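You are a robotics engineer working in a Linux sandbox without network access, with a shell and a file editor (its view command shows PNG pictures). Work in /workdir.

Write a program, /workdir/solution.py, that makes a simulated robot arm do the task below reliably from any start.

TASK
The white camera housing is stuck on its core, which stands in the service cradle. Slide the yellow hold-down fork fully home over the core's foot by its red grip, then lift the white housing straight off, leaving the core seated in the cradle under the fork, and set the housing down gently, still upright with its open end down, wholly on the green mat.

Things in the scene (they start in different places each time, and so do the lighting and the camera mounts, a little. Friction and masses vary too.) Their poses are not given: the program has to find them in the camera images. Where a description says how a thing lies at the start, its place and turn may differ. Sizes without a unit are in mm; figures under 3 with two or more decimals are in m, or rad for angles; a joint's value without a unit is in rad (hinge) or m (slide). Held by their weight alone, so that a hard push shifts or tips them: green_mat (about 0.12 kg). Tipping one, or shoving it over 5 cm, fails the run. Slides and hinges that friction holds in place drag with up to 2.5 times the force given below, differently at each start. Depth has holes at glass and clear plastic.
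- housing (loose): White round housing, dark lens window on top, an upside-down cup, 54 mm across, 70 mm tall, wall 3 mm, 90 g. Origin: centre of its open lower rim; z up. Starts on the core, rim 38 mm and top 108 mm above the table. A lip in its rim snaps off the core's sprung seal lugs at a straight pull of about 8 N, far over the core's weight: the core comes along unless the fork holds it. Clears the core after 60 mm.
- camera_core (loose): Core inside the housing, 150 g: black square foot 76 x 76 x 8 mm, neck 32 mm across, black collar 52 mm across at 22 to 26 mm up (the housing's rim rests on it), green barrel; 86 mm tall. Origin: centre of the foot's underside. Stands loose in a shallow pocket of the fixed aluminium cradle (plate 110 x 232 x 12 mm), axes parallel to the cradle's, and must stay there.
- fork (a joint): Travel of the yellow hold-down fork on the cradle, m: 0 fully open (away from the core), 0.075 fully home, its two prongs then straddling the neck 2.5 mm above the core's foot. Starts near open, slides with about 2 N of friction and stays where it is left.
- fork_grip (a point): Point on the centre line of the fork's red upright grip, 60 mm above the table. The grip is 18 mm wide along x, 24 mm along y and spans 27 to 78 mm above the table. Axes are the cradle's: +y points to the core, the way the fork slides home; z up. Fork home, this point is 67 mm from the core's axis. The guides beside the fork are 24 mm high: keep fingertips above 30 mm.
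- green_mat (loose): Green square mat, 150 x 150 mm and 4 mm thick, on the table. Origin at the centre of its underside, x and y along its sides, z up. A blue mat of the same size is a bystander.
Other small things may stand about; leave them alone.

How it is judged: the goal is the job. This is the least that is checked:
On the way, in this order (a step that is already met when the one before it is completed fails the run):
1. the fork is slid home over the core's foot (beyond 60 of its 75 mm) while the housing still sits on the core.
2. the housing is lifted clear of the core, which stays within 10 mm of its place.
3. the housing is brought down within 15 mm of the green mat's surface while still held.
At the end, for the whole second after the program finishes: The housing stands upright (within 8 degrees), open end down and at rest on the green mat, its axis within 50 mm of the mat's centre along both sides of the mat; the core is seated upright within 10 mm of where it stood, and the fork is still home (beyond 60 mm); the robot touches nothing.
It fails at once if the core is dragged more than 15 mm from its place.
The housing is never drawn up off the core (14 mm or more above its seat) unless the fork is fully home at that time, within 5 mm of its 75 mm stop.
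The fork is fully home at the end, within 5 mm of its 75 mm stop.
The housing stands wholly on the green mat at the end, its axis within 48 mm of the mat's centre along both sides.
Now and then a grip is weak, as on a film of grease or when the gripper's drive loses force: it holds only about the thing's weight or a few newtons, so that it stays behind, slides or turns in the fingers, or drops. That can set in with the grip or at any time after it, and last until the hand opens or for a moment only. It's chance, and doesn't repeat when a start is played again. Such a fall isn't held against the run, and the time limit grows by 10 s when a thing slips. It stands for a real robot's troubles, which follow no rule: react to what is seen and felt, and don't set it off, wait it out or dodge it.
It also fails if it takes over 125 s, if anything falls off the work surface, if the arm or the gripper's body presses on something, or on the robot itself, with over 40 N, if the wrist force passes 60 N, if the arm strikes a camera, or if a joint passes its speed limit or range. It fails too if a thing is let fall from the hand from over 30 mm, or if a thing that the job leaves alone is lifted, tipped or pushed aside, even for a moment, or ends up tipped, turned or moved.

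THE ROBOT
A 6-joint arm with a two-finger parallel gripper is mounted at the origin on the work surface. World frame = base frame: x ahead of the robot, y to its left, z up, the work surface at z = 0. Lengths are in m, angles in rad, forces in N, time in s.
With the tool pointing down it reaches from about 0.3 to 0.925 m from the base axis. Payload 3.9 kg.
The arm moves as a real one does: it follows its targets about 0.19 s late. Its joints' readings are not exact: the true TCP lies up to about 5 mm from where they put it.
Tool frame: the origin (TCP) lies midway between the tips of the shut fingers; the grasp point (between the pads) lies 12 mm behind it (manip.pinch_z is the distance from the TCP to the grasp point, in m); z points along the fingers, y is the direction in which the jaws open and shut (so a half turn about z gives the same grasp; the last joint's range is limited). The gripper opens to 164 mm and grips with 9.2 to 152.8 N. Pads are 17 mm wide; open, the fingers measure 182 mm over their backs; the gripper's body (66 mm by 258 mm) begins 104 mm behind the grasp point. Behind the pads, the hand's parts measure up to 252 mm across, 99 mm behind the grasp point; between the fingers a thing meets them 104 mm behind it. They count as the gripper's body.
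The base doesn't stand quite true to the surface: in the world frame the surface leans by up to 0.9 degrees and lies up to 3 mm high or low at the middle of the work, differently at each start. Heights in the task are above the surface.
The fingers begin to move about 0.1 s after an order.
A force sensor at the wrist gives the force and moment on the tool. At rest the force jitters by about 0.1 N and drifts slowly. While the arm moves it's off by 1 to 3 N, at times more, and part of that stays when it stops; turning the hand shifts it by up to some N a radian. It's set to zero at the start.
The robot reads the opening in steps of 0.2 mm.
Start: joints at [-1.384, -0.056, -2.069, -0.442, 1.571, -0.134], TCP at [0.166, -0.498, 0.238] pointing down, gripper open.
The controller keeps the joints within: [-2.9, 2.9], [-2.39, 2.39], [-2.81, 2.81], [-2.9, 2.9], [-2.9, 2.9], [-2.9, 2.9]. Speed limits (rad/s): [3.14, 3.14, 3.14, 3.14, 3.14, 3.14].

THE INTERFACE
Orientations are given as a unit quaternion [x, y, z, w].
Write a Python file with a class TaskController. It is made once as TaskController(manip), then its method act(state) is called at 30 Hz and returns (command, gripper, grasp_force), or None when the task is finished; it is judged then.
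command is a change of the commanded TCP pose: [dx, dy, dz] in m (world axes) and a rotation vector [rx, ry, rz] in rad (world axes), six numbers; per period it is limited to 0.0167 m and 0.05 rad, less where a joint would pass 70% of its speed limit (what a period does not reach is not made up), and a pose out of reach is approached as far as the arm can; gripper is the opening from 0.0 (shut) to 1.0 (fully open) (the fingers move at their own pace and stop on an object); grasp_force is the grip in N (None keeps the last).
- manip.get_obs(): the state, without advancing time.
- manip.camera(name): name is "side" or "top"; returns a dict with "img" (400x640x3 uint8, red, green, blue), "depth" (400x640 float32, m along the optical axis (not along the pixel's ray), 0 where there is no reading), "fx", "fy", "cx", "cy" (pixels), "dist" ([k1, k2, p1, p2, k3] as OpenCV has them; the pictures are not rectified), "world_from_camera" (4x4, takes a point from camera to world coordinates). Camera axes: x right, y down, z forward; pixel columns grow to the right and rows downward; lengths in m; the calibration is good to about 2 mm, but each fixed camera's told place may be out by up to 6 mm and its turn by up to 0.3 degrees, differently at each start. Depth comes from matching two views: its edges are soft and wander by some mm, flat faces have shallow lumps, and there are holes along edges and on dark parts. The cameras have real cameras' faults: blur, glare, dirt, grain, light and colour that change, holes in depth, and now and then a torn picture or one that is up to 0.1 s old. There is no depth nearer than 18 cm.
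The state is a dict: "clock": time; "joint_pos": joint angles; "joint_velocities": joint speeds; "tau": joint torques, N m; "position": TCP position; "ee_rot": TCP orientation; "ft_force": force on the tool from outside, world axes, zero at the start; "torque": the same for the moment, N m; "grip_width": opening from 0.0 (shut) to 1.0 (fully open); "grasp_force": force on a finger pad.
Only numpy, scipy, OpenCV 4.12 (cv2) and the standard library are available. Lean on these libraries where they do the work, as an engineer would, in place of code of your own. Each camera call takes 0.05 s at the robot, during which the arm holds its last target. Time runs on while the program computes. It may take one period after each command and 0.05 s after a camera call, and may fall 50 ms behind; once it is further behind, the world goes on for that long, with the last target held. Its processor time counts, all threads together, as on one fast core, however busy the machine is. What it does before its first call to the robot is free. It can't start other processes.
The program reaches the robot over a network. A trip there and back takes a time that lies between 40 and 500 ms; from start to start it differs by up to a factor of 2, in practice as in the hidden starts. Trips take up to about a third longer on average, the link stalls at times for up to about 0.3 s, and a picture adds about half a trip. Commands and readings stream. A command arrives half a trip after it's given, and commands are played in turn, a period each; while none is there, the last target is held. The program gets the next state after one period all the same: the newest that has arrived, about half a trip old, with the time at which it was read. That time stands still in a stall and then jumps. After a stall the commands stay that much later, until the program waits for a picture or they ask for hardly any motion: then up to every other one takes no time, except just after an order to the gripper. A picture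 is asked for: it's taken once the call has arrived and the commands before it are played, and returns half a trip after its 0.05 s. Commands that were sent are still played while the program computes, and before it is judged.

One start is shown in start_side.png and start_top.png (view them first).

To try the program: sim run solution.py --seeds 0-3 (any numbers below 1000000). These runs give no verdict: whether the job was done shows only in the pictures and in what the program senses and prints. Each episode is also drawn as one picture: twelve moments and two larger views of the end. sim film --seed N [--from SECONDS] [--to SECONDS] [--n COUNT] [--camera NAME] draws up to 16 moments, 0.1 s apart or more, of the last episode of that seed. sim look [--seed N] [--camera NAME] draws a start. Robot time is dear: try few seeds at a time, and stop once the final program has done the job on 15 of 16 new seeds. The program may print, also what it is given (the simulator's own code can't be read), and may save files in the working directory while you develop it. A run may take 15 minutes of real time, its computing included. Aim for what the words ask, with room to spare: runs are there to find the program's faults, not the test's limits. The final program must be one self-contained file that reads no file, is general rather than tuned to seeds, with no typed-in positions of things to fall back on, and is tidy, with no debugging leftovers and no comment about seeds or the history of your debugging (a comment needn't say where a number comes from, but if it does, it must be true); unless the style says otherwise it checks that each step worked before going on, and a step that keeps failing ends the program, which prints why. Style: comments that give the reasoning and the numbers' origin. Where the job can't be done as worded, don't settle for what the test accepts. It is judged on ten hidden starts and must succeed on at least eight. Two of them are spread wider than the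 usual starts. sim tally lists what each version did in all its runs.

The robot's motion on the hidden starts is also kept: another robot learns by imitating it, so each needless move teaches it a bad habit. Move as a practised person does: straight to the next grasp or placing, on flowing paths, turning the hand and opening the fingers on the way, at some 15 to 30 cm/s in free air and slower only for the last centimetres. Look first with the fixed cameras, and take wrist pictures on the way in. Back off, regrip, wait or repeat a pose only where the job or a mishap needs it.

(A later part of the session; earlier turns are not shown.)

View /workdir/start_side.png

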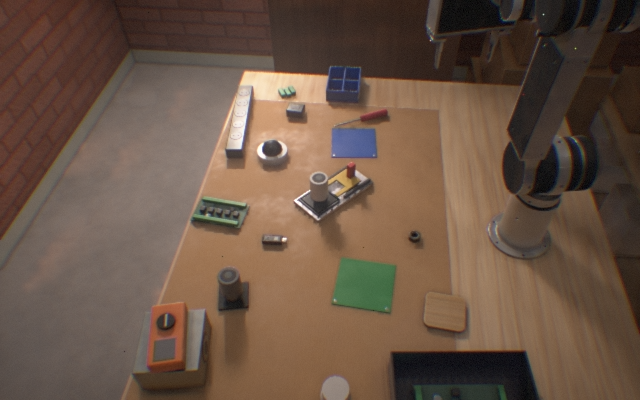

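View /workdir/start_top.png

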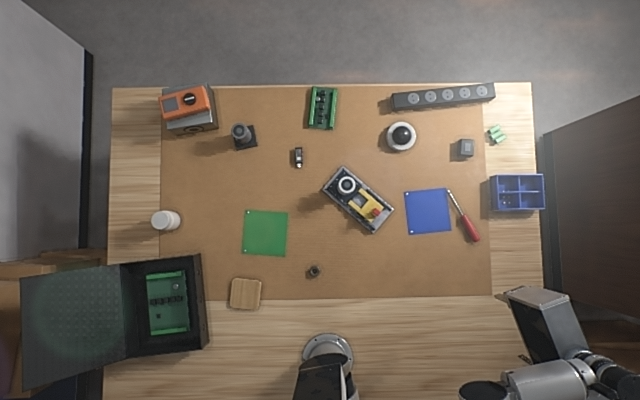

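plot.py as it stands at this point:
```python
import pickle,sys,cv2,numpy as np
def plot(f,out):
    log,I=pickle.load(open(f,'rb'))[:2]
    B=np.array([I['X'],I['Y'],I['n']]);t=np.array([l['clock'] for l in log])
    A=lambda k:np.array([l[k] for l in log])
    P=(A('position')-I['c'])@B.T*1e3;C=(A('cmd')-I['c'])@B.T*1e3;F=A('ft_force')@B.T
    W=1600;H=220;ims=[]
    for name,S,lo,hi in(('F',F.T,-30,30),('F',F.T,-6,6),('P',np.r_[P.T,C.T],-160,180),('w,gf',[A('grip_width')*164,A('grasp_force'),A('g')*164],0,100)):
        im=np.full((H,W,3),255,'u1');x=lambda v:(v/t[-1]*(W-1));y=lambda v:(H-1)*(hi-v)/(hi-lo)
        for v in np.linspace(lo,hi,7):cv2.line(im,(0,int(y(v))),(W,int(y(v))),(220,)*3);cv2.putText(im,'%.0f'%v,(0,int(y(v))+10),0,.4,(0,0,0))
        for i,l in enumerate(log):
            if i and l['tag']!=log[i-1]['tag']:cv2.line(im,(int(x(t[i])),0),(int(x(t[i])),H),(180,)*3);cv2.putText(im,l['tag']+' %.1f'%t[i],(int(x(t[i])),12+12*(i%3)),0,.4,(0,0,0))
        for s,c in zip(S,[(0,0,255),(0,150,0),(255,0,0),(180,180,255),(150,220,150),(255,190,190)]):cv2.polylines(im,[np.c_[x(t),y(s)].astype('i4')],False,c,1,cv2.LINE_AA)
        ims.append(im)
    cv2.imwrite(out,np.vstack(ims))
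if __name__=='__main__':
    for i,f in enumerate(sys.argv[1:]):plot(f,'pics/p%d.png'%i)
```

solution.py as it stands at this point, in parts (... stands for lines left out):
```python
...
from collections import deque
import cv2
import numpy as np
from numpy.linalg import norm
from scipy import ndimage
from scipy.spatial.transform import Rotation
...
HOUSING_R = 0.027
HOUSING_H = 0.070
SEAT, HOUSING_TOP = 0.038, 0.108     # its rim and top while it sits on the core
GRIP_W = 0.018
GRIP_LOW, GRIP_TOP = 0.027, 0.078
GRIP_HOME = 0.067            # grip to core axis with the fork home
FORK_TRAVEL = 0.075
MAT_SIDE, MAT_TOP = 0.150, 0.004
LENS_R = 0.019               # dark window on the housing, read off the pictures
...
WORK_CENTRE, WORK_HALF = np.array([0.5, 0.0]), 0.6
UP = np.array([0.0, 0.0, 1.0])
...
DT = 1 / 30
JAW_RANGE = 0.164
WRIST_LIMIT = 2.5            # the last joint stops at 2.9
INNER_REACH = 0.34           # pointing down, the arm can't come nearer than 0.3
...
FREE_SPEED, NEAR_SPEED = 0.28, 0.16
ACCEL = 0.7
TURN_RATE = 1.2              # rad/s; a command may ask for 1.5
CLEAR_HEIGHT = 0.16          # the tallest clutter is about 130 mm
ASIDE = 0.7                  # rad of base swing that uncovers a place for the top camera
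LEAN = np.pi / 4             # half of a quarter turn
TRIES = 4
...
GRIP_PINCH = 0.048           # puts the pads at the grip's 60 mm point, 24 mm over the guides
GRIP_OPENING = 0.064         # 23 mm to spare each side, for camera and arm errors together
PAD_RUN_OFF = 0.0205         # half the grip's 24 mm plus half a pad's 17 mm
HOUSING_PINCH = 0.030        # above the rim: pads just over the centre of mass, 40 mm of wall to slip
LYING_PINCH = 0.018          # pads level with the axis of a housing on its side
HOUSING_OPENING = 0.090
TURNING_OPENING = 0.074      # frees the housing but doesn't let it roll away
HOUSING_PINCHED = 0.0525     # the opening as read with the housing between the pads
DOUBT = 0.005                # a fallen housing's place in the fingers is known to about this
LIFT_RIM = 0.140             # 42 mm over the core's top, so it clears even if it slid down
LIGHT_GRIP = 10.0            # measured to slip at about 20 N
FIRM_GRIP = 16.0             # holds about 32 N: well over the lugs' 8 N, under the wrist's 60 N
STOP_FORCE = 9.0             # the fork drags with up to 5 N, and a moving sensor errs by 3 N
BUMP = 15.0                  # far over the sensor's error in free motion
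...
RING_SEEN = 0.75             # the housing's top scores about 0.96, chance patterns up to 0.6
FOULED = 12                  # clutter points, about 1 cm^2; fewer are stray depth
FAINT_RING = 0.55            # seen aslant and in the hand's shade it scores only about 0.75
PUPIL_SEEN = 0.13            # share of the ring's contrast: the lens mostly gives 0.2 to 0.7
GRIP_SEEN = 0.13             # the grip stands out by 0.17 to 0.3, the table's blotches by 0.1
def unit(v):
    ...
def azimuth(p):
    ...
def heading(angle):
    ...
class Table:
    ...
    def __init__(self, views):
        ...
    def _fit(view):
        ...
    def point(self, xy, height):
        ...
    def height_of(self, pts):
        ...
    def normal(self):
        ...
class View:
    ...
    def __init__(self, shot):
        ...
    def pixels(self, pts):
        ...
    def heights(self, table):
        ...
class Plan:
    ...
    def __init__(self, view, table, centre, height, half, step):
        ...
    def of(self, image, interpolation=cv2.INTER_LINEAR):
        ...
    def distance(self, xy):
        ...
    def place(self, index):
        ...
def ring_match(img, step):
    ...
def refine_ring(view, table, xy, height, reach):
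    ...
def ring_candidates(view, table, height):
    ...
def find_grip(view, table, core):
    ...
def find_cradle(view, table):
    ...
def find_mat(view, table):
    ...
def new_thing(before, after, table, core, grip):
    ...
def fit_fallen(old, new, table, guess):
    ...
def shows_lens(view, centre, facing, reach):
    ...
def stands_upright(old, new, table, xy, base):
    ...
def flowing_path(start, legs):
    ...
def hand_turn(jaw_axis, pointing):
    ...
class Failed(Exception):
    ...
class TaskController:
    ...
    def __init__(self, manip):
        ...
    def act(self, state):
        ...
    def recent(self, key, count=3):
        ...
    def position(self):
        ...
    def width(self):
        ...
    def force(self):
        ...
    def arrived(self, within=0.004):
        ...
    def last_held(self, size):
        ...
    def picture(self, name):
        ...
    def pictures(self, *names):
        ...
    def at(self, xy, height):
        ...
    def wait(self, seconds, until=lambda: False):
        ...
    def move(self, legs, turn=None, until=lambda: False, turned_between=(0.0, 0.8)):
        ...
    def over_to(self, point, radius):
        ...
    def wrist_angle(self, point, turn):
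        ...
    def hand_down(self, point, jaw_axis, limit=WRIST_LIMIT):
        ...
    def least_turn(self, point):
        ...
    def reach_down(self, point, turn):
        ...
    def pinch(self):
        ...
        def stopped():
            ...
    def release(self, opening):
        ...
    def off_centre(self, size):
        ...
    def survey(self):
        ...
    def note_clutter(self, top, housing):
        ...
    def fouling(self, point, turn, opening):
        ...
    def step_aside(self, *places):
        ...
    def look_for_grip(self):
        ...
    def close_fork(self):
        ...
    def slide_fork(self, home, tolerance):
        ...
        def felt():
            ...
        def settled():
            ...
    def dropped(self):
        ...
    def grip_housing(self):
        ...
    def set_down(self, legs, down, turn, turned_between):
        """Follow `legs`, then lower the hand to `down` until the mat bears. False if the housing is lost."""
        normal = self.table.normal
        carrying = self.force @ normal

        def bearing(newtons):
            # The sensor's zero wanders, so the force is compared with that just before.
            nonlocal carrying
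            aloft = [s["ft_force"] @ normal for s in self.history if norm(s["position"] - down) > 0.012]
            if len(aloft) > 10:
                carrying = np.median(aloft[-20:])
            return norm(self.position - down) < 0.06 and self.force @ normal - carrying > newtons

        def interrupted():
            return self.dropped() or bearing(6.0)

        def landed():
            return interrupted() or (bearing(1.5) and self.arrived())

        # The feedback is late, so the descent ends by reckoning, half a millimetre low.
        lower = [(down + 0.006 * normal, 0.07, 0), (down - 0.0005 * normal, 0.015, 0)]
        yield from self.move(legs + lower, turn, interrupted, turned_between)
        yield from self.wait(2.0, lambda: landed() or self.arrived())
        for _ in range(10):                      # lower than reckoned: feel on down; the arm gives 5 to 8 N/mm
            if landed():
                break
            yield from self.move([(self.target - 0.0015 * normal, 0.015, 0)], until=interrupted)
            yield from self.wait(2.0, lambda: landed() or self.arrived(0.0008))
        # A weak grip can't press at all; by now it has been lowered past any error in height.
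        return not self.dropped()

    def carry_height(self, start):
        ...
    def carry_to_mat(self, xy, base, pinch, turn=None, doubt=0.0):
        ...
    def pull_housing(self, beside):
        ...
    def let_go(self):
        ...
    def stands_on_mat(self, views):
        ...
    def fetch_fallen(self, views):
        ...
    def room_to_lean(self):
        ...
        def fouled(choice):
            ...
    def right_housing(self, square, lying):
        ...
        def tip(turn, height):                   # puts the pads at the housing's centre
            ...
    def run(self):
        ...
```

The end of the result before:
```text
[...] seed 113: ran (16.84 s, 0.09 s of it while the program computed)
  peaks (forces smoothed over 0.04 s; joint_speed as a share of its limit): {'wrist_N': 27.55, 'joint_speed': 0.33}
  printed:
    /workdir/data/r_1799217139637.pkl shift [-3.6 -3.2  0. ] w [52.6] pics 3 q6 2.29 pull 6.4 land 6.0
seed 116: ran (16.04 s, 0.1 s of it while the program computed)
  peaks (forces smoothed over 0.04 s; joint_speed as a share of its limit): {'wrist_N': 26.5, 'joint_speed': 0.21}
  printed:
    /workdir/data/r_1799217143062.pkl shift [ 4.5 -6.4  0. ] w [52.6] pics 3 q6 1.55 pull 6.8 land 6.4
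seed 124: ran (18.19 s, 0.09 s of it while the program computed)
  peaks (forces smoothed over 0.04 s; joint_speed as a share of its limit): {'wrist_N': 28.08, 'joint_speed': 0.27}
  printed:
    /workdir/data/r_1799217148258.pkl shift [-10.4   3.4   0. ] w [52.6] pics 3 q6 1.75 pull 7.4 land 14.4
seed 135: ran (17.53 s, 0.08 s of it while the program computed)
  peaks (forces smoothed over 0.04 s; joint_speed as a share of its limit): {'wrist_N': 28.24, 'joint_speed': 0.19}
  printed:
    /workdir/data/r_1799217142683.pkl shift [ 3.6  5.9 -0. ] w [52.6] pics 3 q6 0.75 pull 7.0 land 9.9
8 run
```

```bash
cd /workdir; cat > d11.py <<'E'
import pickle,glob
from solution import *
rows=[]
for f in sorted(glob.glob('data/r_*')+glob.glob('data/old/r_*')+glob.glob('data/slip/r_*')):
    L,I,p=pickle.load(open(f,'rb'));a,b=[View(c) for n,c in p[:2]];T=Table([a,b])
    d=T.point(I['mat'],.034);c=[l for l in L if norm(l['position'][:2]-d[:2])<.025 and l['ft_force'][2]>2.5 and l['position'][2]-d[2]<.015 and l['grip_width']<.34]
    if not c:continue
    l=c[0];e=T.height_of(l['position'])-.034+l['ft_force'][2]/20000
    w=I['mat']-I['core'];la,lb=Table._fit(a)[:2],Table._fit(b)[:2]
    def loc(v,xy,r0,r1):
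        h=v.heights(T);dd=norm(v.cloud[...,:2]-xy,axis=-1);m=(dd>r0)&(dd<r1)&(abs(h)<.02);x=h[m];return np.percentile(x,40)
    lo=[loc(v,I['mat'],.0,.16)-loc(v,I['core'],.07,.2) for v in(a,b)]
    rows.append([e*1e3,w[0]*1e3,w[1]*1e3,(la-lb)@w*1e3,lo[0]*1e3,lo[1]*1e3,(norm(I['mat'])-norm(I['core']))*1e3,max(x['ft_force'][2] for x in c)])
np.set_printoptions(precision=1,suppress=True);r=np.array(rows);print(r);print(r[:,0].mean(),r[:,0].std());np.set_printoptions(precision=2);print(np.corrcoef(r.T)[0])
E
python3 d11.py; python3 plot.py data/r_1799217113947.pkl
```

View /workdir/pics/p0.png

```text
[[   0.9  -76.  -426.6    0.1    0.4    0.8   23.1   12.1]
 [  -0.2 -133.1  197.1   -0.5   -0.2    0.7  -68.5    6.1]
 [  -0.5  131.9 -340.8    0.1    0.8   -0.3  173.2    8.6]
 [   0.8   48.4  387.1   -0.4   -0.2    1.2  196.8    8.5]
 [  -0.2   83.6 -469.6   -0.5    0.2   -1.   111.7    5.5]
 [   0.2  -24.   213.2    1.1    1.2    0.3   36.9    5.7]
 [   1.2 -132.5 -403.    -1.7    0.     1.1    2.2    9.9]
 [   6.7 -110.3  304.     1.2    0.6    0.1  -38.    31.3]
 [   0.5    9.7 -328.4    2.2    1.8   -1.1   49.4   14.9]
 [   0.4  -42.6  382.4    0.6    0.2    1.    49.     6. ]
 [   1.9  -26.1 -497.7    1.5    0.9   -0.5  137.1    9.9]
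 [   0.5  137.   196.2   -0.7   -0.2    0.6  203.5    6.4]
 [  -0.6 -201.6  243.5   -2.1   -1.     1.5 -139.8   14.4]
 [  -0.3   83.7 -474.1    0.7    1.4    1.4  222.8   10.6]
 [  -0.6  -42.1  449.5    0.3    0.4   -0.2   82.3    7.6]
 [   0.3   27.5  459.2   -0.6    0.4    0.9  122.2   12. ]
 [   1.1   43.1  208.3    0.5    0.7    0.3  107.5    6.8]
 [   0.9 -172.  -295.8   -0.3   -0.2    1.9  -67.9    7.4]]
0.7299426948936287 1.5923021179797403
[ 1.   -0.23  0.07  0.34  0.12 -0.08 -0.19  0.8 ]
```

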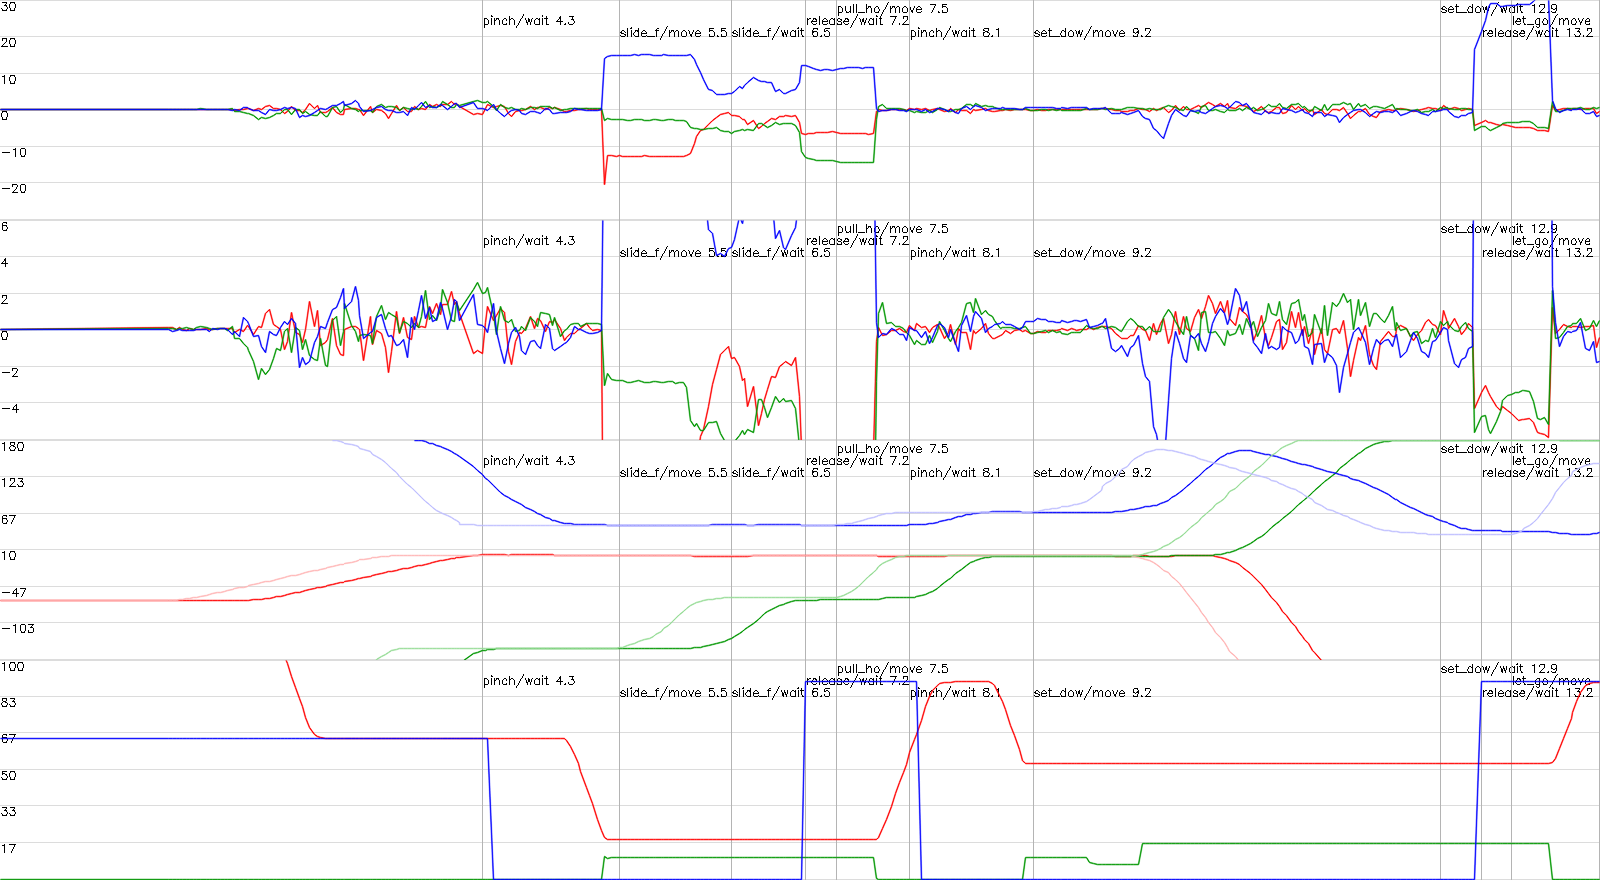

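```bash
cd /workdir; python3 - <<'E'
s=open('solution.py').read()
def rep(a,b,n=1):
    global s
    assert s.count(a)==n,(s.count(a),a);s=s.replace(a,b)
rep('''        def landed():
''','''        def watch():
            # For the last centimetre the grip eases, so an early touchdown just slides the pads.
            if norm(self.target - down) < 0.012:
                self.grip_force = LIGHT_GRIP
            return interrupted()

        def landed():
''')
rep("self.move(legs + lower, turn, interrupted, turned_between)","self.move(legs + lower, turn, watch, turned_between)")
rep("(down + 0.006 * normal, 0.07, 0), (down - 0.0005 * normal, 0.015, 0)","(down + 0.008 * normal, 0.07, 0), (down - 0.0005 * normal, 0.018, 0)")
open('solution.py','w').write(s)
E
cat solution.py; awk 'length>120' solution.py
```

```text
"""Pull the camera housing off its core and stand it on the green mat.

1. Both fixed cameras locate the housing, the fork's red grip and the mat.
2. The hand pinches the grip and slides the fork until the stop is felt. The
   pinch also shows how far the cameras and the arm disagree across the cradle.
3. Without turning, the open hand moves on to straddle the housing, pulls it
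   straight up and sets it on the mat; a last picture confirms it stands there.

If a grip slips the step is done again. A housing that fell is looked for and,
if it tipped, is righted on the mat in quarter turns.
"""
from collections import deque

import cv2
import numpy as np
from numpy.linalg import norm
from scipy import ndimage
from scipy.spatial.transform import Rotation

# ---- Sizes from the task description (m); heights are above the table ----
HOUSING_R = 0.027
HOUSING_H = 0.070
SEAT, HOUSING_TOP = 0.038, 0.108     # its rim and top while it sits on the core
GRIP_W = 0.018
GRIP_LOW, GRIP_TOP = 0.027, 0.078
GRIP_HOME = 0.067            # grip to core axis with the fork home
FORK_TRAVEL = 0.075
MAT_SIDE, MAT_TOP = 0.150, 0.004
LENS_R = 0.019               # dark window on the housing, read off the pictures

# The searched area is a square over the part of the table the arm reaches.
WORK_CENTRE, WORK_HALF = np.array([0.5, 0.0]), 0.6
UP = np.array([0.0, 0.0, 1.0])

# ---- The robot, from its description ----
DT = 1 / 30
JAW_RANGE = 0.164
WRIST_LIMIT = 2.5            # the last joint stops at 2.9
INNER_REACH = 0.34           # pointing down, the arm can't come nearer than 0.3

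# ---- Motion ----
FREE_SPEED, NEAR_SPEED = 0.28, 0.16
ACCEL = 0.7
TURN_RATE = 1.2              # rad/s; a command may ask for 1.5
CLEAR_HEIGHT = 0.16          # the tallest clutter is about 130 mm
ASIDE = 0.7                  # rad of base swing that uncovers a place for the top camera
LEAN = np.pi / 4             # half of a quarter turn
TRIES = 4

# ---- Grasps; the heights are the fingertips' ----
GRIP_PINCH = 0.048           # puts the pads at the grip's 60 mm point, 24 mm over the guides
GRIP_OPENING = 0.064         # 23 mm to spare each side, for camera and arm errors together
PAD_RUN_OFF = 0.0205         # half the grip's 24 mm plus half a pad's 17 mm
HOUSING_PINCH = 0.030        # above the rim: pads just over the centre of mass, 40 mm of wall to slip
LYING_PINCH = 0.018          # pads level with the axis of a housing on its side
HOUSING_OPENING = 0.090
TURNING_OPENING = 0.074      # frees the housing but doesn't let it roll away
HOUSING_PINCHED = 0.0525     # the opening as read with the housing between the pads
DOUBT = 0.005                # a fallen housing's place in the fingers is known to about this
LIFT_RIM = 0.140             # 42 mm over the core's top, so it clears even if it slid down
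LIGHT_GRIP = 10.0            # measured to slip at about 20 N
FIRM_GRIP = 16.0             # holds about 32 N: well over the lugs' 8 N, under the wrist's 60 N
STOP_FORCE = 9.0             # the fork drags with up to 5 N, and a moving sensor errs by 3 N
BUMP = 15.0                  # far over the sensor's error in free motion

# ---- Vision ----
RING_SEEN = 0.75             # the housing's top scores about 0.96, chance patterns up to 0.6
FOULED = 12                  # clutter points, about 1 cm^2; fewer are stray depth
FAINT_RING = 0.55            # seen aslant and in the hand's shade it scores only about 0.75
PUPIL_SEEN = 0.13            # share of the ring's contrast: the lens mostly gives 0.2 to 0.7
GRIP_SEEN = 0.13             # the grip stands out by 0.17 to 0.3, the table's blotches by 0.1


def unit(v):
    return v / norm(v)


def azimuth(p):
    return np.arctan2(p[1], p[0])


def heading(angle):
    return np.array([np.cos(angle), np.sin(angle), 0.0])


# --------------------------------------------------------------------------
# Vision
# --------------------------------------------------------------------------

class Table:
    """The leaning work surface: z = lean . (xy - WORK_CENTRE) + height."""

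    def __init__(self, views):
        fits = np.mean([self._fit(v) for v in views], axis=0)
        self.lean = fits[:2]
        # Depth is biased by more than the 3 mm the surface may lie high or
        # low, so only a little of the measured height is believed.
        self.height = float(np.clip(0.2 * fits[2], -0.003, 0.003))

    @staticmethod
    def _fit(view):
        pts = view.cloud[::3, ::3].reshape(-1, 3)
        off = pts[:, :2] - WORK_CENTRE
        near = (np.abs(off) < [0.33, 0.5]).all(1) & (np.abs(pts[:, 2]) < 0.03)
        A, z = np.c_[off[near], np.ones(near.sum())], pts[near, 2]
        keep = np.ones(len(z), bool)
        for band in (0.012, 0.008, 0.006, 0.005, 0.005):    # peel off the clutter
            plane = np.linalg.lstsq(A[keep], z[keep], rcond=None)[0]
            keep = np.abs(A @ plane - z) < band
        return plane

    def point(self, xy, height):
        """World point(s) `height` above the surface, along its normal, over xy."""
        xy = np.asarray(xy)
        z = (xy - WORK_CENTRE) @ self.lean + self.height + height
        return np.concatenate([xy - self.lean * height, z[..., None]], axis=-1)

    def height_of(self, pts):
        return pts[..., 2] - (pts[..., :2] - WORK_CENTRE) @ self.lean - self.height

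    @property
    def normal(self):
        n = np.append(-self.lean, 1.0)
        return n / norm(n)


class View:
    """One picture with its geometry and the colour measures taken from it."""
    _rays = {}

    def __init__(self, shot):
        self.K = np.array([[shot["fx"], 0, shot["cx"]], [0, shot["fy"], shot["cy"]], [0, 0, 1.0]])
        self.dist = np.asarray(shot["dist"], float)
        pose = np.asarray(shot["world_from_camera"], float)
        self.R, self.origin = pose[:3, :3], pose[:3, 3]

        depth = shot["depth"]
        key = self.K.tobytes()
        if key not in self._rays:
            uv = np.indices(depth.shape[::-1], np.float32).T.reshape(-1, 1, 2)
            xy = cv2.undistortPoints(uv, self.K, self.dist).reshape(*depth.shape, 2)
            self._rays[key] = np.dstack([xy, np.ones_like(depth)])
        depth = np.where(depth > 0, depth, np.nan)
        self.cloud = (self._rays[key] * depth[..., None]) @ self.R.T.astype(np.float32) + self.origin.astype(np.float32)

        # Colour ratios don't change with brightness; the 8 tames the grain of dark pixels.
        rgb = shot["img"].astype(np.float32)
        self.grey = rgb.mean(axis=2)
        self.colour = cv2.GaussianBlur(rgb, (0, 0), 0.8) + 8
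        r, g, b = cv2.split(self.colour)
        self.yellow = (g - b) / (g + b)
        self.red = (r - g) / (r + g) - 0.6 * np.maximum(self.yellow, 0)   # not orange or brown
        self.green = (g - np.maximum(r, b)) / g

    def pixels(self, pts):
        cam = (pts - self.origin) @ self.R
        xy = cam[..., :2] / cam[..., 2:]
        r2 = (xy ** 2).sum(-1, keepdims=True)
        k1, k2, _, _, k3 = self.dist                        # the tangential terms are zero
        xy = xy * (1 + r2 * (k1 + r2 * (k2 + r2 * k3)))
        return (xy * np.diag(self.K)[:2] + self.K[:2, 2]).astype(np.float32)

    def heights(self, table):
        return table.height_of(self.cloud).astype(np.float32)


class Plan:
    """A picture redrawn to scale on a level `height` above the table; index [x, y]."""

    def __init__(self, view, table, centre, height, half, step):
        axis = np.arange(-half, half + step / 2, step)
        self.xy = np.stack(np.meshgrid(axis, axis, indexing="ij"), -1) + centre
        self.step = step
        self._map = view.pixels(table.point(self.xy, height))

    def of(self, image, interpolation=cv2.INTER_LINEAR):
        return cv2.remap(image, self._map, None, interpolation, borderMode=cv2.BORDER_REPLICATE)

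    def distance(self, xy):
        return norm(self.xy - xy, axis=-1)

    def place(self, index):
        return self.xy[0, 0] + np.asarray(index) * self.step


def ring_match(img, step):
    """Correlation, per cell, with the housing's top: a dark window in a white ring."""
    n = int(HOUSING_R / step)
    r = np.hypot(*np.mgrid[-n:n + 1, -n:n + 1]) * step
    mask = ((r > 0.6 * LENS_R) & (r < HOUSING_R - 0.002)).astype(np.float32)
    ring = np.tanh((r - LENS_R) / 0.002)
    ring = ((ring - ring[mask > 0].mean()) * mask).astype(np.float32)
    mean = cv2.filter2D(img, -1, mask / mask.sum())
    var = cv2.filter2D(img * img, -1, mask / mask.sum()) - mean ** 2
    # The added variance keeps faint patterns on plain surfaces from scoring.
    return cv2.filter2D(img, -1, ring) / np.sqrt((np.maximum(var, 0) + 25) * mask.sum() * (ring ** 2).sum())


def refine_ring(view, table, xy, height, reach):
    """Centre and score of the housing's top within `reach` of xy."""
    plan = Plan(view, table, xy, height, reach + HOUSING_R, 0.001)
    score = np.where(plan.distance(xy) <= reach, ring_match(plan.of(view.grey, cv2.INTER_CUBIC), plan.step), -1)
    best = score.max()
    return plan.place(ndimage.center_of_mass(np.maximum(score - best + 0.08, 0))), best


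def ring_candidates(view, table, height):
    """Places where something as tall as `height` wears the housing's ring."""
    plan = Plan(view, table, WORK_CENTRE, height, WORK_HALF, 0.003)
    score = ring_match(plan.of(view.grey, cv2.INTER_CUBIC), plan.step)
    tall = plan.of(view.heights(table), cv2.INTER_NEAREST)
    found = []
    for i, j in np.argwhere((score > 0.45) & (score == ndimage.maximum_filter(score, 15))):
        patch = tall[max(i - 6, 0):i + 7, max(j - 6, 0):j + 7]
        patch = patch[np.isfinite(patch)]
        if patch.size < 20 or abs(np.median(patch) - height) < 0.025:    # a hole rules nothing out
            found.append((score[i, j], plan.xy[i, j]))
    return [xy for _, xy in sorted(found, key=lambda f: -f[0])[:6]]


def find_grip(view, table, core):
    """Place of the red grip within the fork's travel of `core`, and its contrast.

    A box's outline is symmetric about its centre from any side, so the centre
    of the red patch, drawn at the grip's mid height, lies on the grip's axis.
    """
    far = GRIP_HOME + FORK_TRAVEL
    plan = Plan(view, table, core, (GRIP_LOW + GRIP_TOP) / 2, far + 0.04, 0.0015)
    red, dist = plan.of(view.red), plan.distance(core)
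    smooth = cv2.GaussianBlur(red, (0, 0), 2)
    allowed = (dist > GRIP_HOME - 0.015) & (dist < far + 0.012)
    peak = np.unravel_index(np.argmax(np.where(allowed, smooth, -1)), red.shape)
    ground = np.median(red[plan.distance(plan.xy[peak]) < 0.035])
    contrast = smooth[peak] - ground
    cover = np.clip((red - ground) / max(contrast, 1e-3) - 0.35, 0, 0.3)
    labels, _ = ndimage.label(cover > 0)
    return plan.place(ndimage.center_of_mass(cover, labels, labels[peak])), contrast


def find_cradle(view, table):
    """(core, grip): of the ringed tops, the one with the red grip beside it. Or None."""
    best, most = None, 0.0
    for guess in ring_candidates(view, table, HOUSING_TOP):
        core, score = refine_ring(view, table, guess, HOUSING_TOP, 0.006)
        if score > RING_SEEN:
            grip, contrast = find_grip(view, table, core)
            if contrast > GRIP_SEEN and score * contrast > most:
                best, most = (core, grip), score * contrast
    return best


def find_mat(view, table):
    """Centre of the green square of the mat's size, or None."""
    plan = Plan(view, table, WORK_CENTRE, MAT_TOP, WORK_HALF, 0.003)
    green = plan.of(view.green)
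    best, least = None, 0.25
    for level in (0.12, 0.06, 0.2, 0.02):                   # light and glare shift the level
        mask = cv2.morphologyEx((green > level).astype(np.uint8), cv2.MORPH_OPEN, np.ones((3, 3)))
        for outline in cv2.findContours(mask, cv2.RETR_EXTERNAL, cv2.CHAIN_APPROX_SIMPLE)[0]:
            (j, i), sides, _ = cv2.minAreaRect(outline)
            sides = (np.array(sides) + 0.5) * plan.step / MAT_SIDE
            filled = cv2.contourArea(outline) * (plan.step / MAT_SIDE) ** 2 / sides.prod()
            misfit = np.abs(sides - 1).sum() + (1 - filled)
            if misfit < least:
                best, least = plan.place((i, j)), misfit
    return best


def new_thing(before, after, table, core, grip):
    """Rough place of the biggest thing on the table that wasn't there before, or None."""
    pts = []
    for name, new in after.items():
        old = before[name]
        height = new.heights(table)
        arm = ndimage.maximum_filter(height > 0.13, 15)      # widened: depth edges are soft
        pts.append(new.cloud[(height - old.heights(table) > 0.025) & (height > 0.02) & ~arm])
    xy = np.vstack(pts)[:, :2]
    xy = xy[(norm(xy, axis=1) > 0.2) & (norm(xy - core, axis=1) > 0.035) & (norm(xy - grip, axis=1) > 0.025)]
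    edges = [np.arange(c - WORK_HALF, c + WORK_HALF, 0.005) for c in WORK_CENTRE]
    count = ndimage.uniform_filter(np.histogram2d(*xy.T, edges)[0], 13) * 13 ** 2
    if count.max() < 100:                                    # the housing gives several hundred
        return None
    i, j = np.unravel_index(count.argmax(), count.shape)
    return np.median(xy[norm(xy - [edges[0][i], edges[1][j]], axis=1) < 0.05], axis=0)


def fit_fallen(old, new, table, guess):
    """(centre, axis) of the housing near `guess`; the axis is None if it stands on an end.

    Outlines of the cylinder are matched to where the picture's hue has changed,
    which leaves out most of the shadow.
    """
    hue = np.log(new.colour / old.colour)
    hue -= hue.mean(axis=2, keepdims=True)
    hue = norm(hue - np.median(hue[::8, ::8], axis=(0, 1)), axis=2).astype(np.float32)
    rise = np.nan_to_num(new.heights(table) - old.heights(table))
    ring = np.linspace(0, 2 * np.pi, 24, endpoint=False)[:, None]
    best = (-1.0, None, None)
    for angle in [None, *np.radians(np.arange(0, 180, 5))]:
        axis = UP if angle is None else heading(angle)
        if angle is None or angle == 0:                      # the centre's height changes
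            height = HOUSING_H / 2 if angle is None else HOUSING_R
            plan = Plan(new, table, guess, height, 0.09, 0.002)
            change = plan.of(hue)
            change = change / np.percentile(change[plan.distance(guess) < 0.035], 60)
            change = np.clip(np.maximum(change, plan.of(rise) / 0.05), 0, 1).astype(np.float32)
            centre = table.point(guess, height)
        u = unit(np.cross(axis, [1.0, 1.0, 1.0]))
        rim = HOUSING_R * (np.cos(ring) * u + np.sin(ring) * np.cross(axis, u))
        rays = centre - new.origin + np.vstack([rim + axis * HOUSING_H / 2, rim - axis * HOUSING_H / 2])
        flat = new.origin + rays * (centre[2] - new.origin[2]) / rays[:, 2:] - centre
        cells = (flat[:, 1::-1] / plan.step + 28) * 16       # as (column, row) with 4 fraction bits
        shape = cv2.fillConvexPoly(np.zeros((57, 57), np.uint8), cv2.convexHull(cells.astype(np.int32)), 1, shift=4)
        _, score, _, (j, i) = cv2.minMaxLoc(cv2.matchTemplate(change, shape.astype(np.float32), cv2.TM_CCOEFF_NORMED))
< truncated lines 315-653 >
...e)
            yield from self.release(GRIP_OPENING)
            beside = outcome == "slipped"
            if not beside:
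                yield from self.look_for_grip()
        raise Failed("the fork could not be slid home")

    def slide_fork(self, home, tolerance):
        """Push the pinched grip to its stop: "home", "slipped" or "jammed".

        The stop must be felt no more than `tolerance` short of `home`, which the
        top camera places up to 5 mm too far on; a regrip by feel is less exact.
        """
        self.shift = self.shift + self.off_centre(GRIP_W)
        end = self.at(home, GRIP_PINCH)
        stop = []

        def felt():
            if not stop and -self.force @ self.along > STOP_FORCE:
                stop.append((self.position - end) @ self.along)
            return bool(stop) or self.width < GRIP_W - 0.004

        def settled():
            return felt() or (self.arrived() and np.ptp(self.recent("ft_force", 5) @ self.along) < 0.7)

        # The feedback comes too late to stop on, so the push ends just past the
        # stop; the light pinch slips at about 20 N and so caps the force.
        ahead = (end - self.target) @ self.along
        stations = [(ahead - 0.01, 0.06), (0.008, NEAR_SPEED)] if ahead > 0.025 else []
        stations.append((min(-0.002, ahead - 0.005), 0.025))
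        yield from self.move([(end - self.along * s, speed, 0.005) for s, speed in stations], until=felt)
        yield from self.wait(2.0, settled)
        if not felt():                           # the pads may have slid a little on the grip
            yield from self.move([(self.target + 0.010 * self.along, 0.01, 0)], until=felt)
            yield from self.wait(2.0, settled)

        if stop:
            if stop[0] < -tolerance:
                return "jammed"
            self.shift = self.shift + self.off_centre(GRIP_W)
            return "home"
        # The jaws fell shut as the pads ran off the grip's front; if they haven't,
        # the grip is within a pad's length behind them.
        last = self.last_held(GRIP_W)
        behind = PAD_RUN_OFF if self.width < GRIP_W - 0.004 else 0.75 * PAD_RUN_OFF
        self.grip = home + self.along[:2] * np.clip((last - end) @ self.along - behind, -FORK_TRAVEL, 0)
        return "slipped"

    # ---- The housing ----

    def dropped(self):
        return self.width < HOUSING_PINCHED - 0.008

    def grip_housing(self):
        """Shut the jaws on the housing, across its full diameter. False if it isn't there."""
        opening = self.opening
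        for _ in range(TRIES):
            yield from self.pinch()
            if self.width > HOUSING_PINCHED - 0.0012:
                self.grip_force = FIRM_GRIP
                return True
            if self.width < HOUSING_R:
                break
            # On a chord the round wall pushes the pads' edges away from its axis.
            sideways = self.turn.as_matrix()[:, 0]
            nudge = -0.008 * np.sign(self.force @ sideways) * sideways
            yield from self.release(opening)
            yield from self.move([(self.target + nudge, 0.05, 0)])
        return False

    def set_down(self, legs, down, turn, turned_between):
        """Follow `legs`, then lower the hand to `down` until the mat bears. False if the housing is lost."""
        normal = self.table.normal
        carrying = self.force @ normal

        def bearing(newtons):
            # The sensor's zero wanders, so the force is compared with that just before.
            nonlocal carrying
            aloft = [s["ft_force"] @ normal for s in self.history if norm(s["position"] - down) > 0.012]
            if len(aloft) > 10:
                carrying = np.median(aloft[-20:])
            return norm(self.position - down) < 0.06 and self.force @ normal - carrying > newtons

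        def interrupted():
            return self.dropped() or bearing(6.0)

        def watch():
            # For the last centimetre the grip eases, so an early touchdown just slides the pads.
            if norm(self.target - down) < 0.012:
                self.grip_force = LIGHT_GRIP
            return interrupted()

        def landed():
            return interrupted() or (bearing(1.5) and self.arrived())

        # The feedback is late, so the descent ends by reckoning, half a millimetre low.
        lower = [(down + 0.008 * normal, 0.07, 0), (down - 0.0005 * normal, 0.018, 0)]
        yield from self.move(legs + lower, turn, watch, turned_between)
        yield from self.wait(2.0, lambda: landed() or self.arrived())
        for _ in range(10):                      # lower than reckoned: feel on down; the arm gives 5 to 8 N/mm
            if landed():
                break
            yield from self.move([(self.target - 0.0015 * normal, 0.015, 0)], until=interrupted)
            yield from self.wait(2.0, lambda: landed() or self.arrived(0.0008))
        # A weak grip can't press at all; by now it has been lowered past any error in height.
        return not self.dropped()

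    def carry_height(self, start):
        """Height of the housing's underside that clears the clutter between `start` and the mat."""
        xy, way = self.clutter[:, :2], self.spot - start
        share = np.clip((xy - start) @ way / max(way @ way, 1e-6), 0, 1)
        under = norm(xy - start - share[:, None] * way, axis=1) < HOUSING_R + 0.035
        return max(np.max(self.table.height_of(self.clutter[under]), initial=0) + 0.04, 0.08)

    def carry_to_mat(self, xy, base, pinch, turn=None, doubt=0.0):
        """Lift the housing, held `pinch` above its underside, straight up and set it on the mat.

        `doubt` is how much sooner than reckoned it may touch down.
        """
        normal, cruise = self.table.normal, self.carry_height(xy)
        by_core = norm(xy - self.core) < 0.15
        start = self.target + self.off_centre(2 * HOUSING_R)
        over, down = self.at(self.spot, cruise + pinch), self.at(self.spot, MAT_TOP + pinch + doubt)
        legs = [(start + 0.012 * normal, 0.03, 0),           # slowly over the seal lugs
                (start + ((LIFT_RIM if by_core else cruise) - base) * normal, NEAR_SPEED, 0.03),
                *self.over_to(over, 0.06),
                (down + 0.04 * normal, NEAR_SPEED, 0)]       # then slower: it may have slid down
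        turn = self.least_turn(down) if turn is None else turn
        return (yield from self.set_down(legs, down, turn, (0.3, 0.8)))

    def pull_housing(self, beside):
        """Take the housing off the core and stand it on the mat. False if it got away."""
        point = self.at(self.core, SEAT + HOUSING_PINCH)
        for _ in range(TRIES):
            if beside:                           # coming from the grip, the fingers pass either side of it
                yield from self.release(HOUSING_OPENING)
                yield from self.move([(point, NEAR_SPEED, 0)])
            else:
                self.opening = HOUSING_OPENING
                yield from self.reach_down(point, self.hand_down(point, self.across))
            if not (yield from self.grip_housing()):
                return False
            if (yield from self.carry_to_mat(self.core, SEAT, HOUSING_PINCH)):
                return True
            # The pads run off its top after 40 mm; it clears the core only after 60 more.
            if norm(self.last_held(HOUSING_PINCHED) - point) > 0.08:
                return False
            print("The housing slipped and stayed on the core; gripping it again.")
            beside = False
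        raise Failed("the housing would not come off the core")

    def let_go(self):
        """Open and rise clear of the housing, far enough for the side camera to see its top."""
        yield from self.release(HOUSING_OPENING)
        upright = hand_turn(self.turn.as_matrix()[:, 1], -self.table.normal)
        yield from self.move([(self.target + 0.11 * UP, FREE_SPEED, 0)], upright, turned_between=(0.1, 0.9))

    def stands_on_mat(self, views):
        """Whether a view shows it lens up where it was put."""
        return any(stands_upright(self.first[name], view, self.table, self.spot, MAT_TOP)
                   for name, view in views.items())

    # ---- After a fall ----

    def fetch_fallen(self, views):
        """Pick the housing up from where it fell and stand it on the mat. False if it got away."""
        before, top = self.first["top"], views["top"]
        guess = new_thing(self.first, views, self.table, self.core, self.grip)
        if guess is None:
            raise Failed("the housing fell and can't be found")
        xy, axis = fit_fallen(before, top, self.table, guess)
        if not INNER_REACH - 0.04 < norm(xy) < 0.9:
            raise Failed("the housing fell out of reach")
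        self.note_clutter(top, xy)
        # What it rests on: depth shows the cradle, but is too coarse to show the mat.
        under = before.cloud[norm(before.cloud[..., :2] - xy, axis=-1) < 0.02]
        base = np.median(self.table.height_of(under)) if norm(xy - self.core) < 0.18 and len(under) else 0.0
        if base < 0.009:
            base = MAT_TOP if norm(xy - self.mat) < 0.6 * MAT_SIDE else 0.0
        lying = axis is not None
        upright = not lying and any(stands_upright(self.first[n], views[n], self.table, xy, base) for n in views)
        print("The housing %s; fetching it." % ("lies on its side" if lying else "stands" if upright else "is upside down"))

        pinch = LYING_PINCH if lying else HOUSING_PINCH
        point = self.at(xy, base + pinch)
        jaws = [np.cross(axis, UP)] if lying else [heading(a) for a in np.radians([0, 30, -30, 60, -60, 90])]
        turn = min((self.hand_down(point, j) for j in jaws), key=lambda r: self.fouling(point, r, HOUSING_OPENING))
        self.opening = HOUSING_OPENING if self.fouling(point, turn, HOUSING_OPENING) == 0 else TURNING_OPENING
        if self.fouling(point, turn, self.opening - 0.012) > FOULED:
            raise Failed("the housing fell where the fingers can't get at it")
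        self.spot, jaw_axis = (self.mat, None) if upright else self.room_to_lean()
        yield from self.reach_down(point, turn)
        if not (yield from self.grip_housing()):
            return False
        if upright:
            return (yield from self.carry_to_mat(xy, base, pinch, doubt=DOUBT))
        # Mid range of the last joint, which has to make up for the leaning as well.
        square = self.hand_down(self.at(self.spot, 0), jaw_axis, limit=np.pi / 2)
        if not (yield from self.carry_to_mat(xy, base, pinch, square, DOUBT)):
            return False
        return (yield from self.right_housing(square, lying))

    def room_to_lean(self):
        """Spot on the mat and jaw axis about which the hand can lean both ways, clear of the clutter.

        The jaws stay near the line to the base, so that the wrist swings round
        the base and needs little more reach.
        """
        def fouled(choice):
            point, turn = self.at(choice[0], MAT_TOP + LYING_PINCH), hand_turn(choice[1], -self.table.normal)
            leaning = (turn * Rotation.from_rotvec([0, s * LEAN, 0]) for s in (1, -1))
            return sum(self.fouling(point, r, HOUSING_OPENING) for r in leaning)

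        # Jaws nearest the x axis first: that shows the side camera one of the housing's ends.
        angles = sorted(azimuth(self.mat) + np.radians([-30, -15, 0, 15, 30]), key=abs)
        spots = [self.mat] + [self.mat + 0.025 * heading(a)[:2] for a in np.radians(np.arange(0, 360, 45))]
        best = min(((spot, heading(a)) for spot in spots for a in angles), key=fouled)
        if fouled(best) > FOULED:
            raise Failed("there is no room around the mat to right the housing")
        return best

    def right_housing(self, square, lying):
        """Roll the housing upright on the mat: grip it leaning one way, lean over to the other."""
        normal, (level, jaws, _) = self.table.normal, square.as_matrix().T
        spin = jaws
        if lying:
            side = self.picture("side")
            centre = self.table.point(self.spot, MAT_TOP + HOUSING_R)
            near = level * np.sign(level @ (side.origin - centre))
            closed = near if shows_lens(side, centre + near * HOUSING_H / 2, near, 0.018) else -near
            spin = np.cross(closed, normal)
        first, last = (Rotation.from_rotvec(s * LEAN * spin) * square for s in (-1, 1))

        def tip(turn, height):                   # puts the pads at the housing's centre
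            return self.at(self.spot, MAT_TOP + height) + turn.as_matrix()[:, 2] * self.manip.pinch_z

        heights = [HOUSING_R, HOUSING_H / 2] if lying else [HOUSING_H / 2, HOUSING_R, HOUSING_H / 2]
        for before, after in zip(heights, heights[1:]):
            yield from self.release(TURNING_OPENING)
            yield from self.move([(tip(first, before), 0.05, 0)], first, turned_between=(0.0, 1.0))
            if not (yield from self.grip_housing()):
                return False
            # Its corners sweep 44 mm from its centre as it turns.
            yield from self.move([(tip(first, 0.065), 0.1, 0)])
            yield from self.move([(tip(last, 0.065), 0.1, 0)], last, turned_between=(0.0, 1.0))
            if not (yield from self.set_down([], tip(last, after + DOUBT), None, (0.0, 1.0))):
                return False
        return True

    # ---- The whole job ----

    def run(self):
        yield from self.survey()
        yield from self.close_fork()
        placed = yield from self.pull_housing(beside=True)
        for tries_left in range(TRIES - 1, -1, -1):
            if placed:
                yield from self.let_go()
                if self.stands_on_mat(self.pictures("side")):
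                    return
            self.opening = HOUSING_OPENING
            yield from self.step_aside(self.core, self.grip, self.mat)
            views = self.pictures("top", "side")
            if placed and self.stands_on_mat(views):
                return
            if not tries_left:
                break
            grip, contrast = find_grip(views["top"], self.table, self.core)
            if contrast > GRIP_SEEN and norm(grip - self.core) > GRIP_HOME + 0.005:
                print("The fork was knocked back; sliding it home again.")
                self.grip = grip
                yield from self.close_fork()
                yield from self.release(HOUSING_OPENING)
                yield from self.move([(self.target + 0.11 * UP, NEAR_SPEED, 0)])
            if any(refine_ring(v, self.table, self.core, HOUSING_TOP, 0.02)[1] > RING_SEEN for v in views.values()):
                placed = yield from self.pull_housing(beside=False)
            else:
                placed = yield from self.fetch_fallen(views)
        raise Failed("the housing could not be stood on the mat")
        print("The housing %s; fetching it." % ("lies on its side" if lying else "stands" if upright else "is upside down"))
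```

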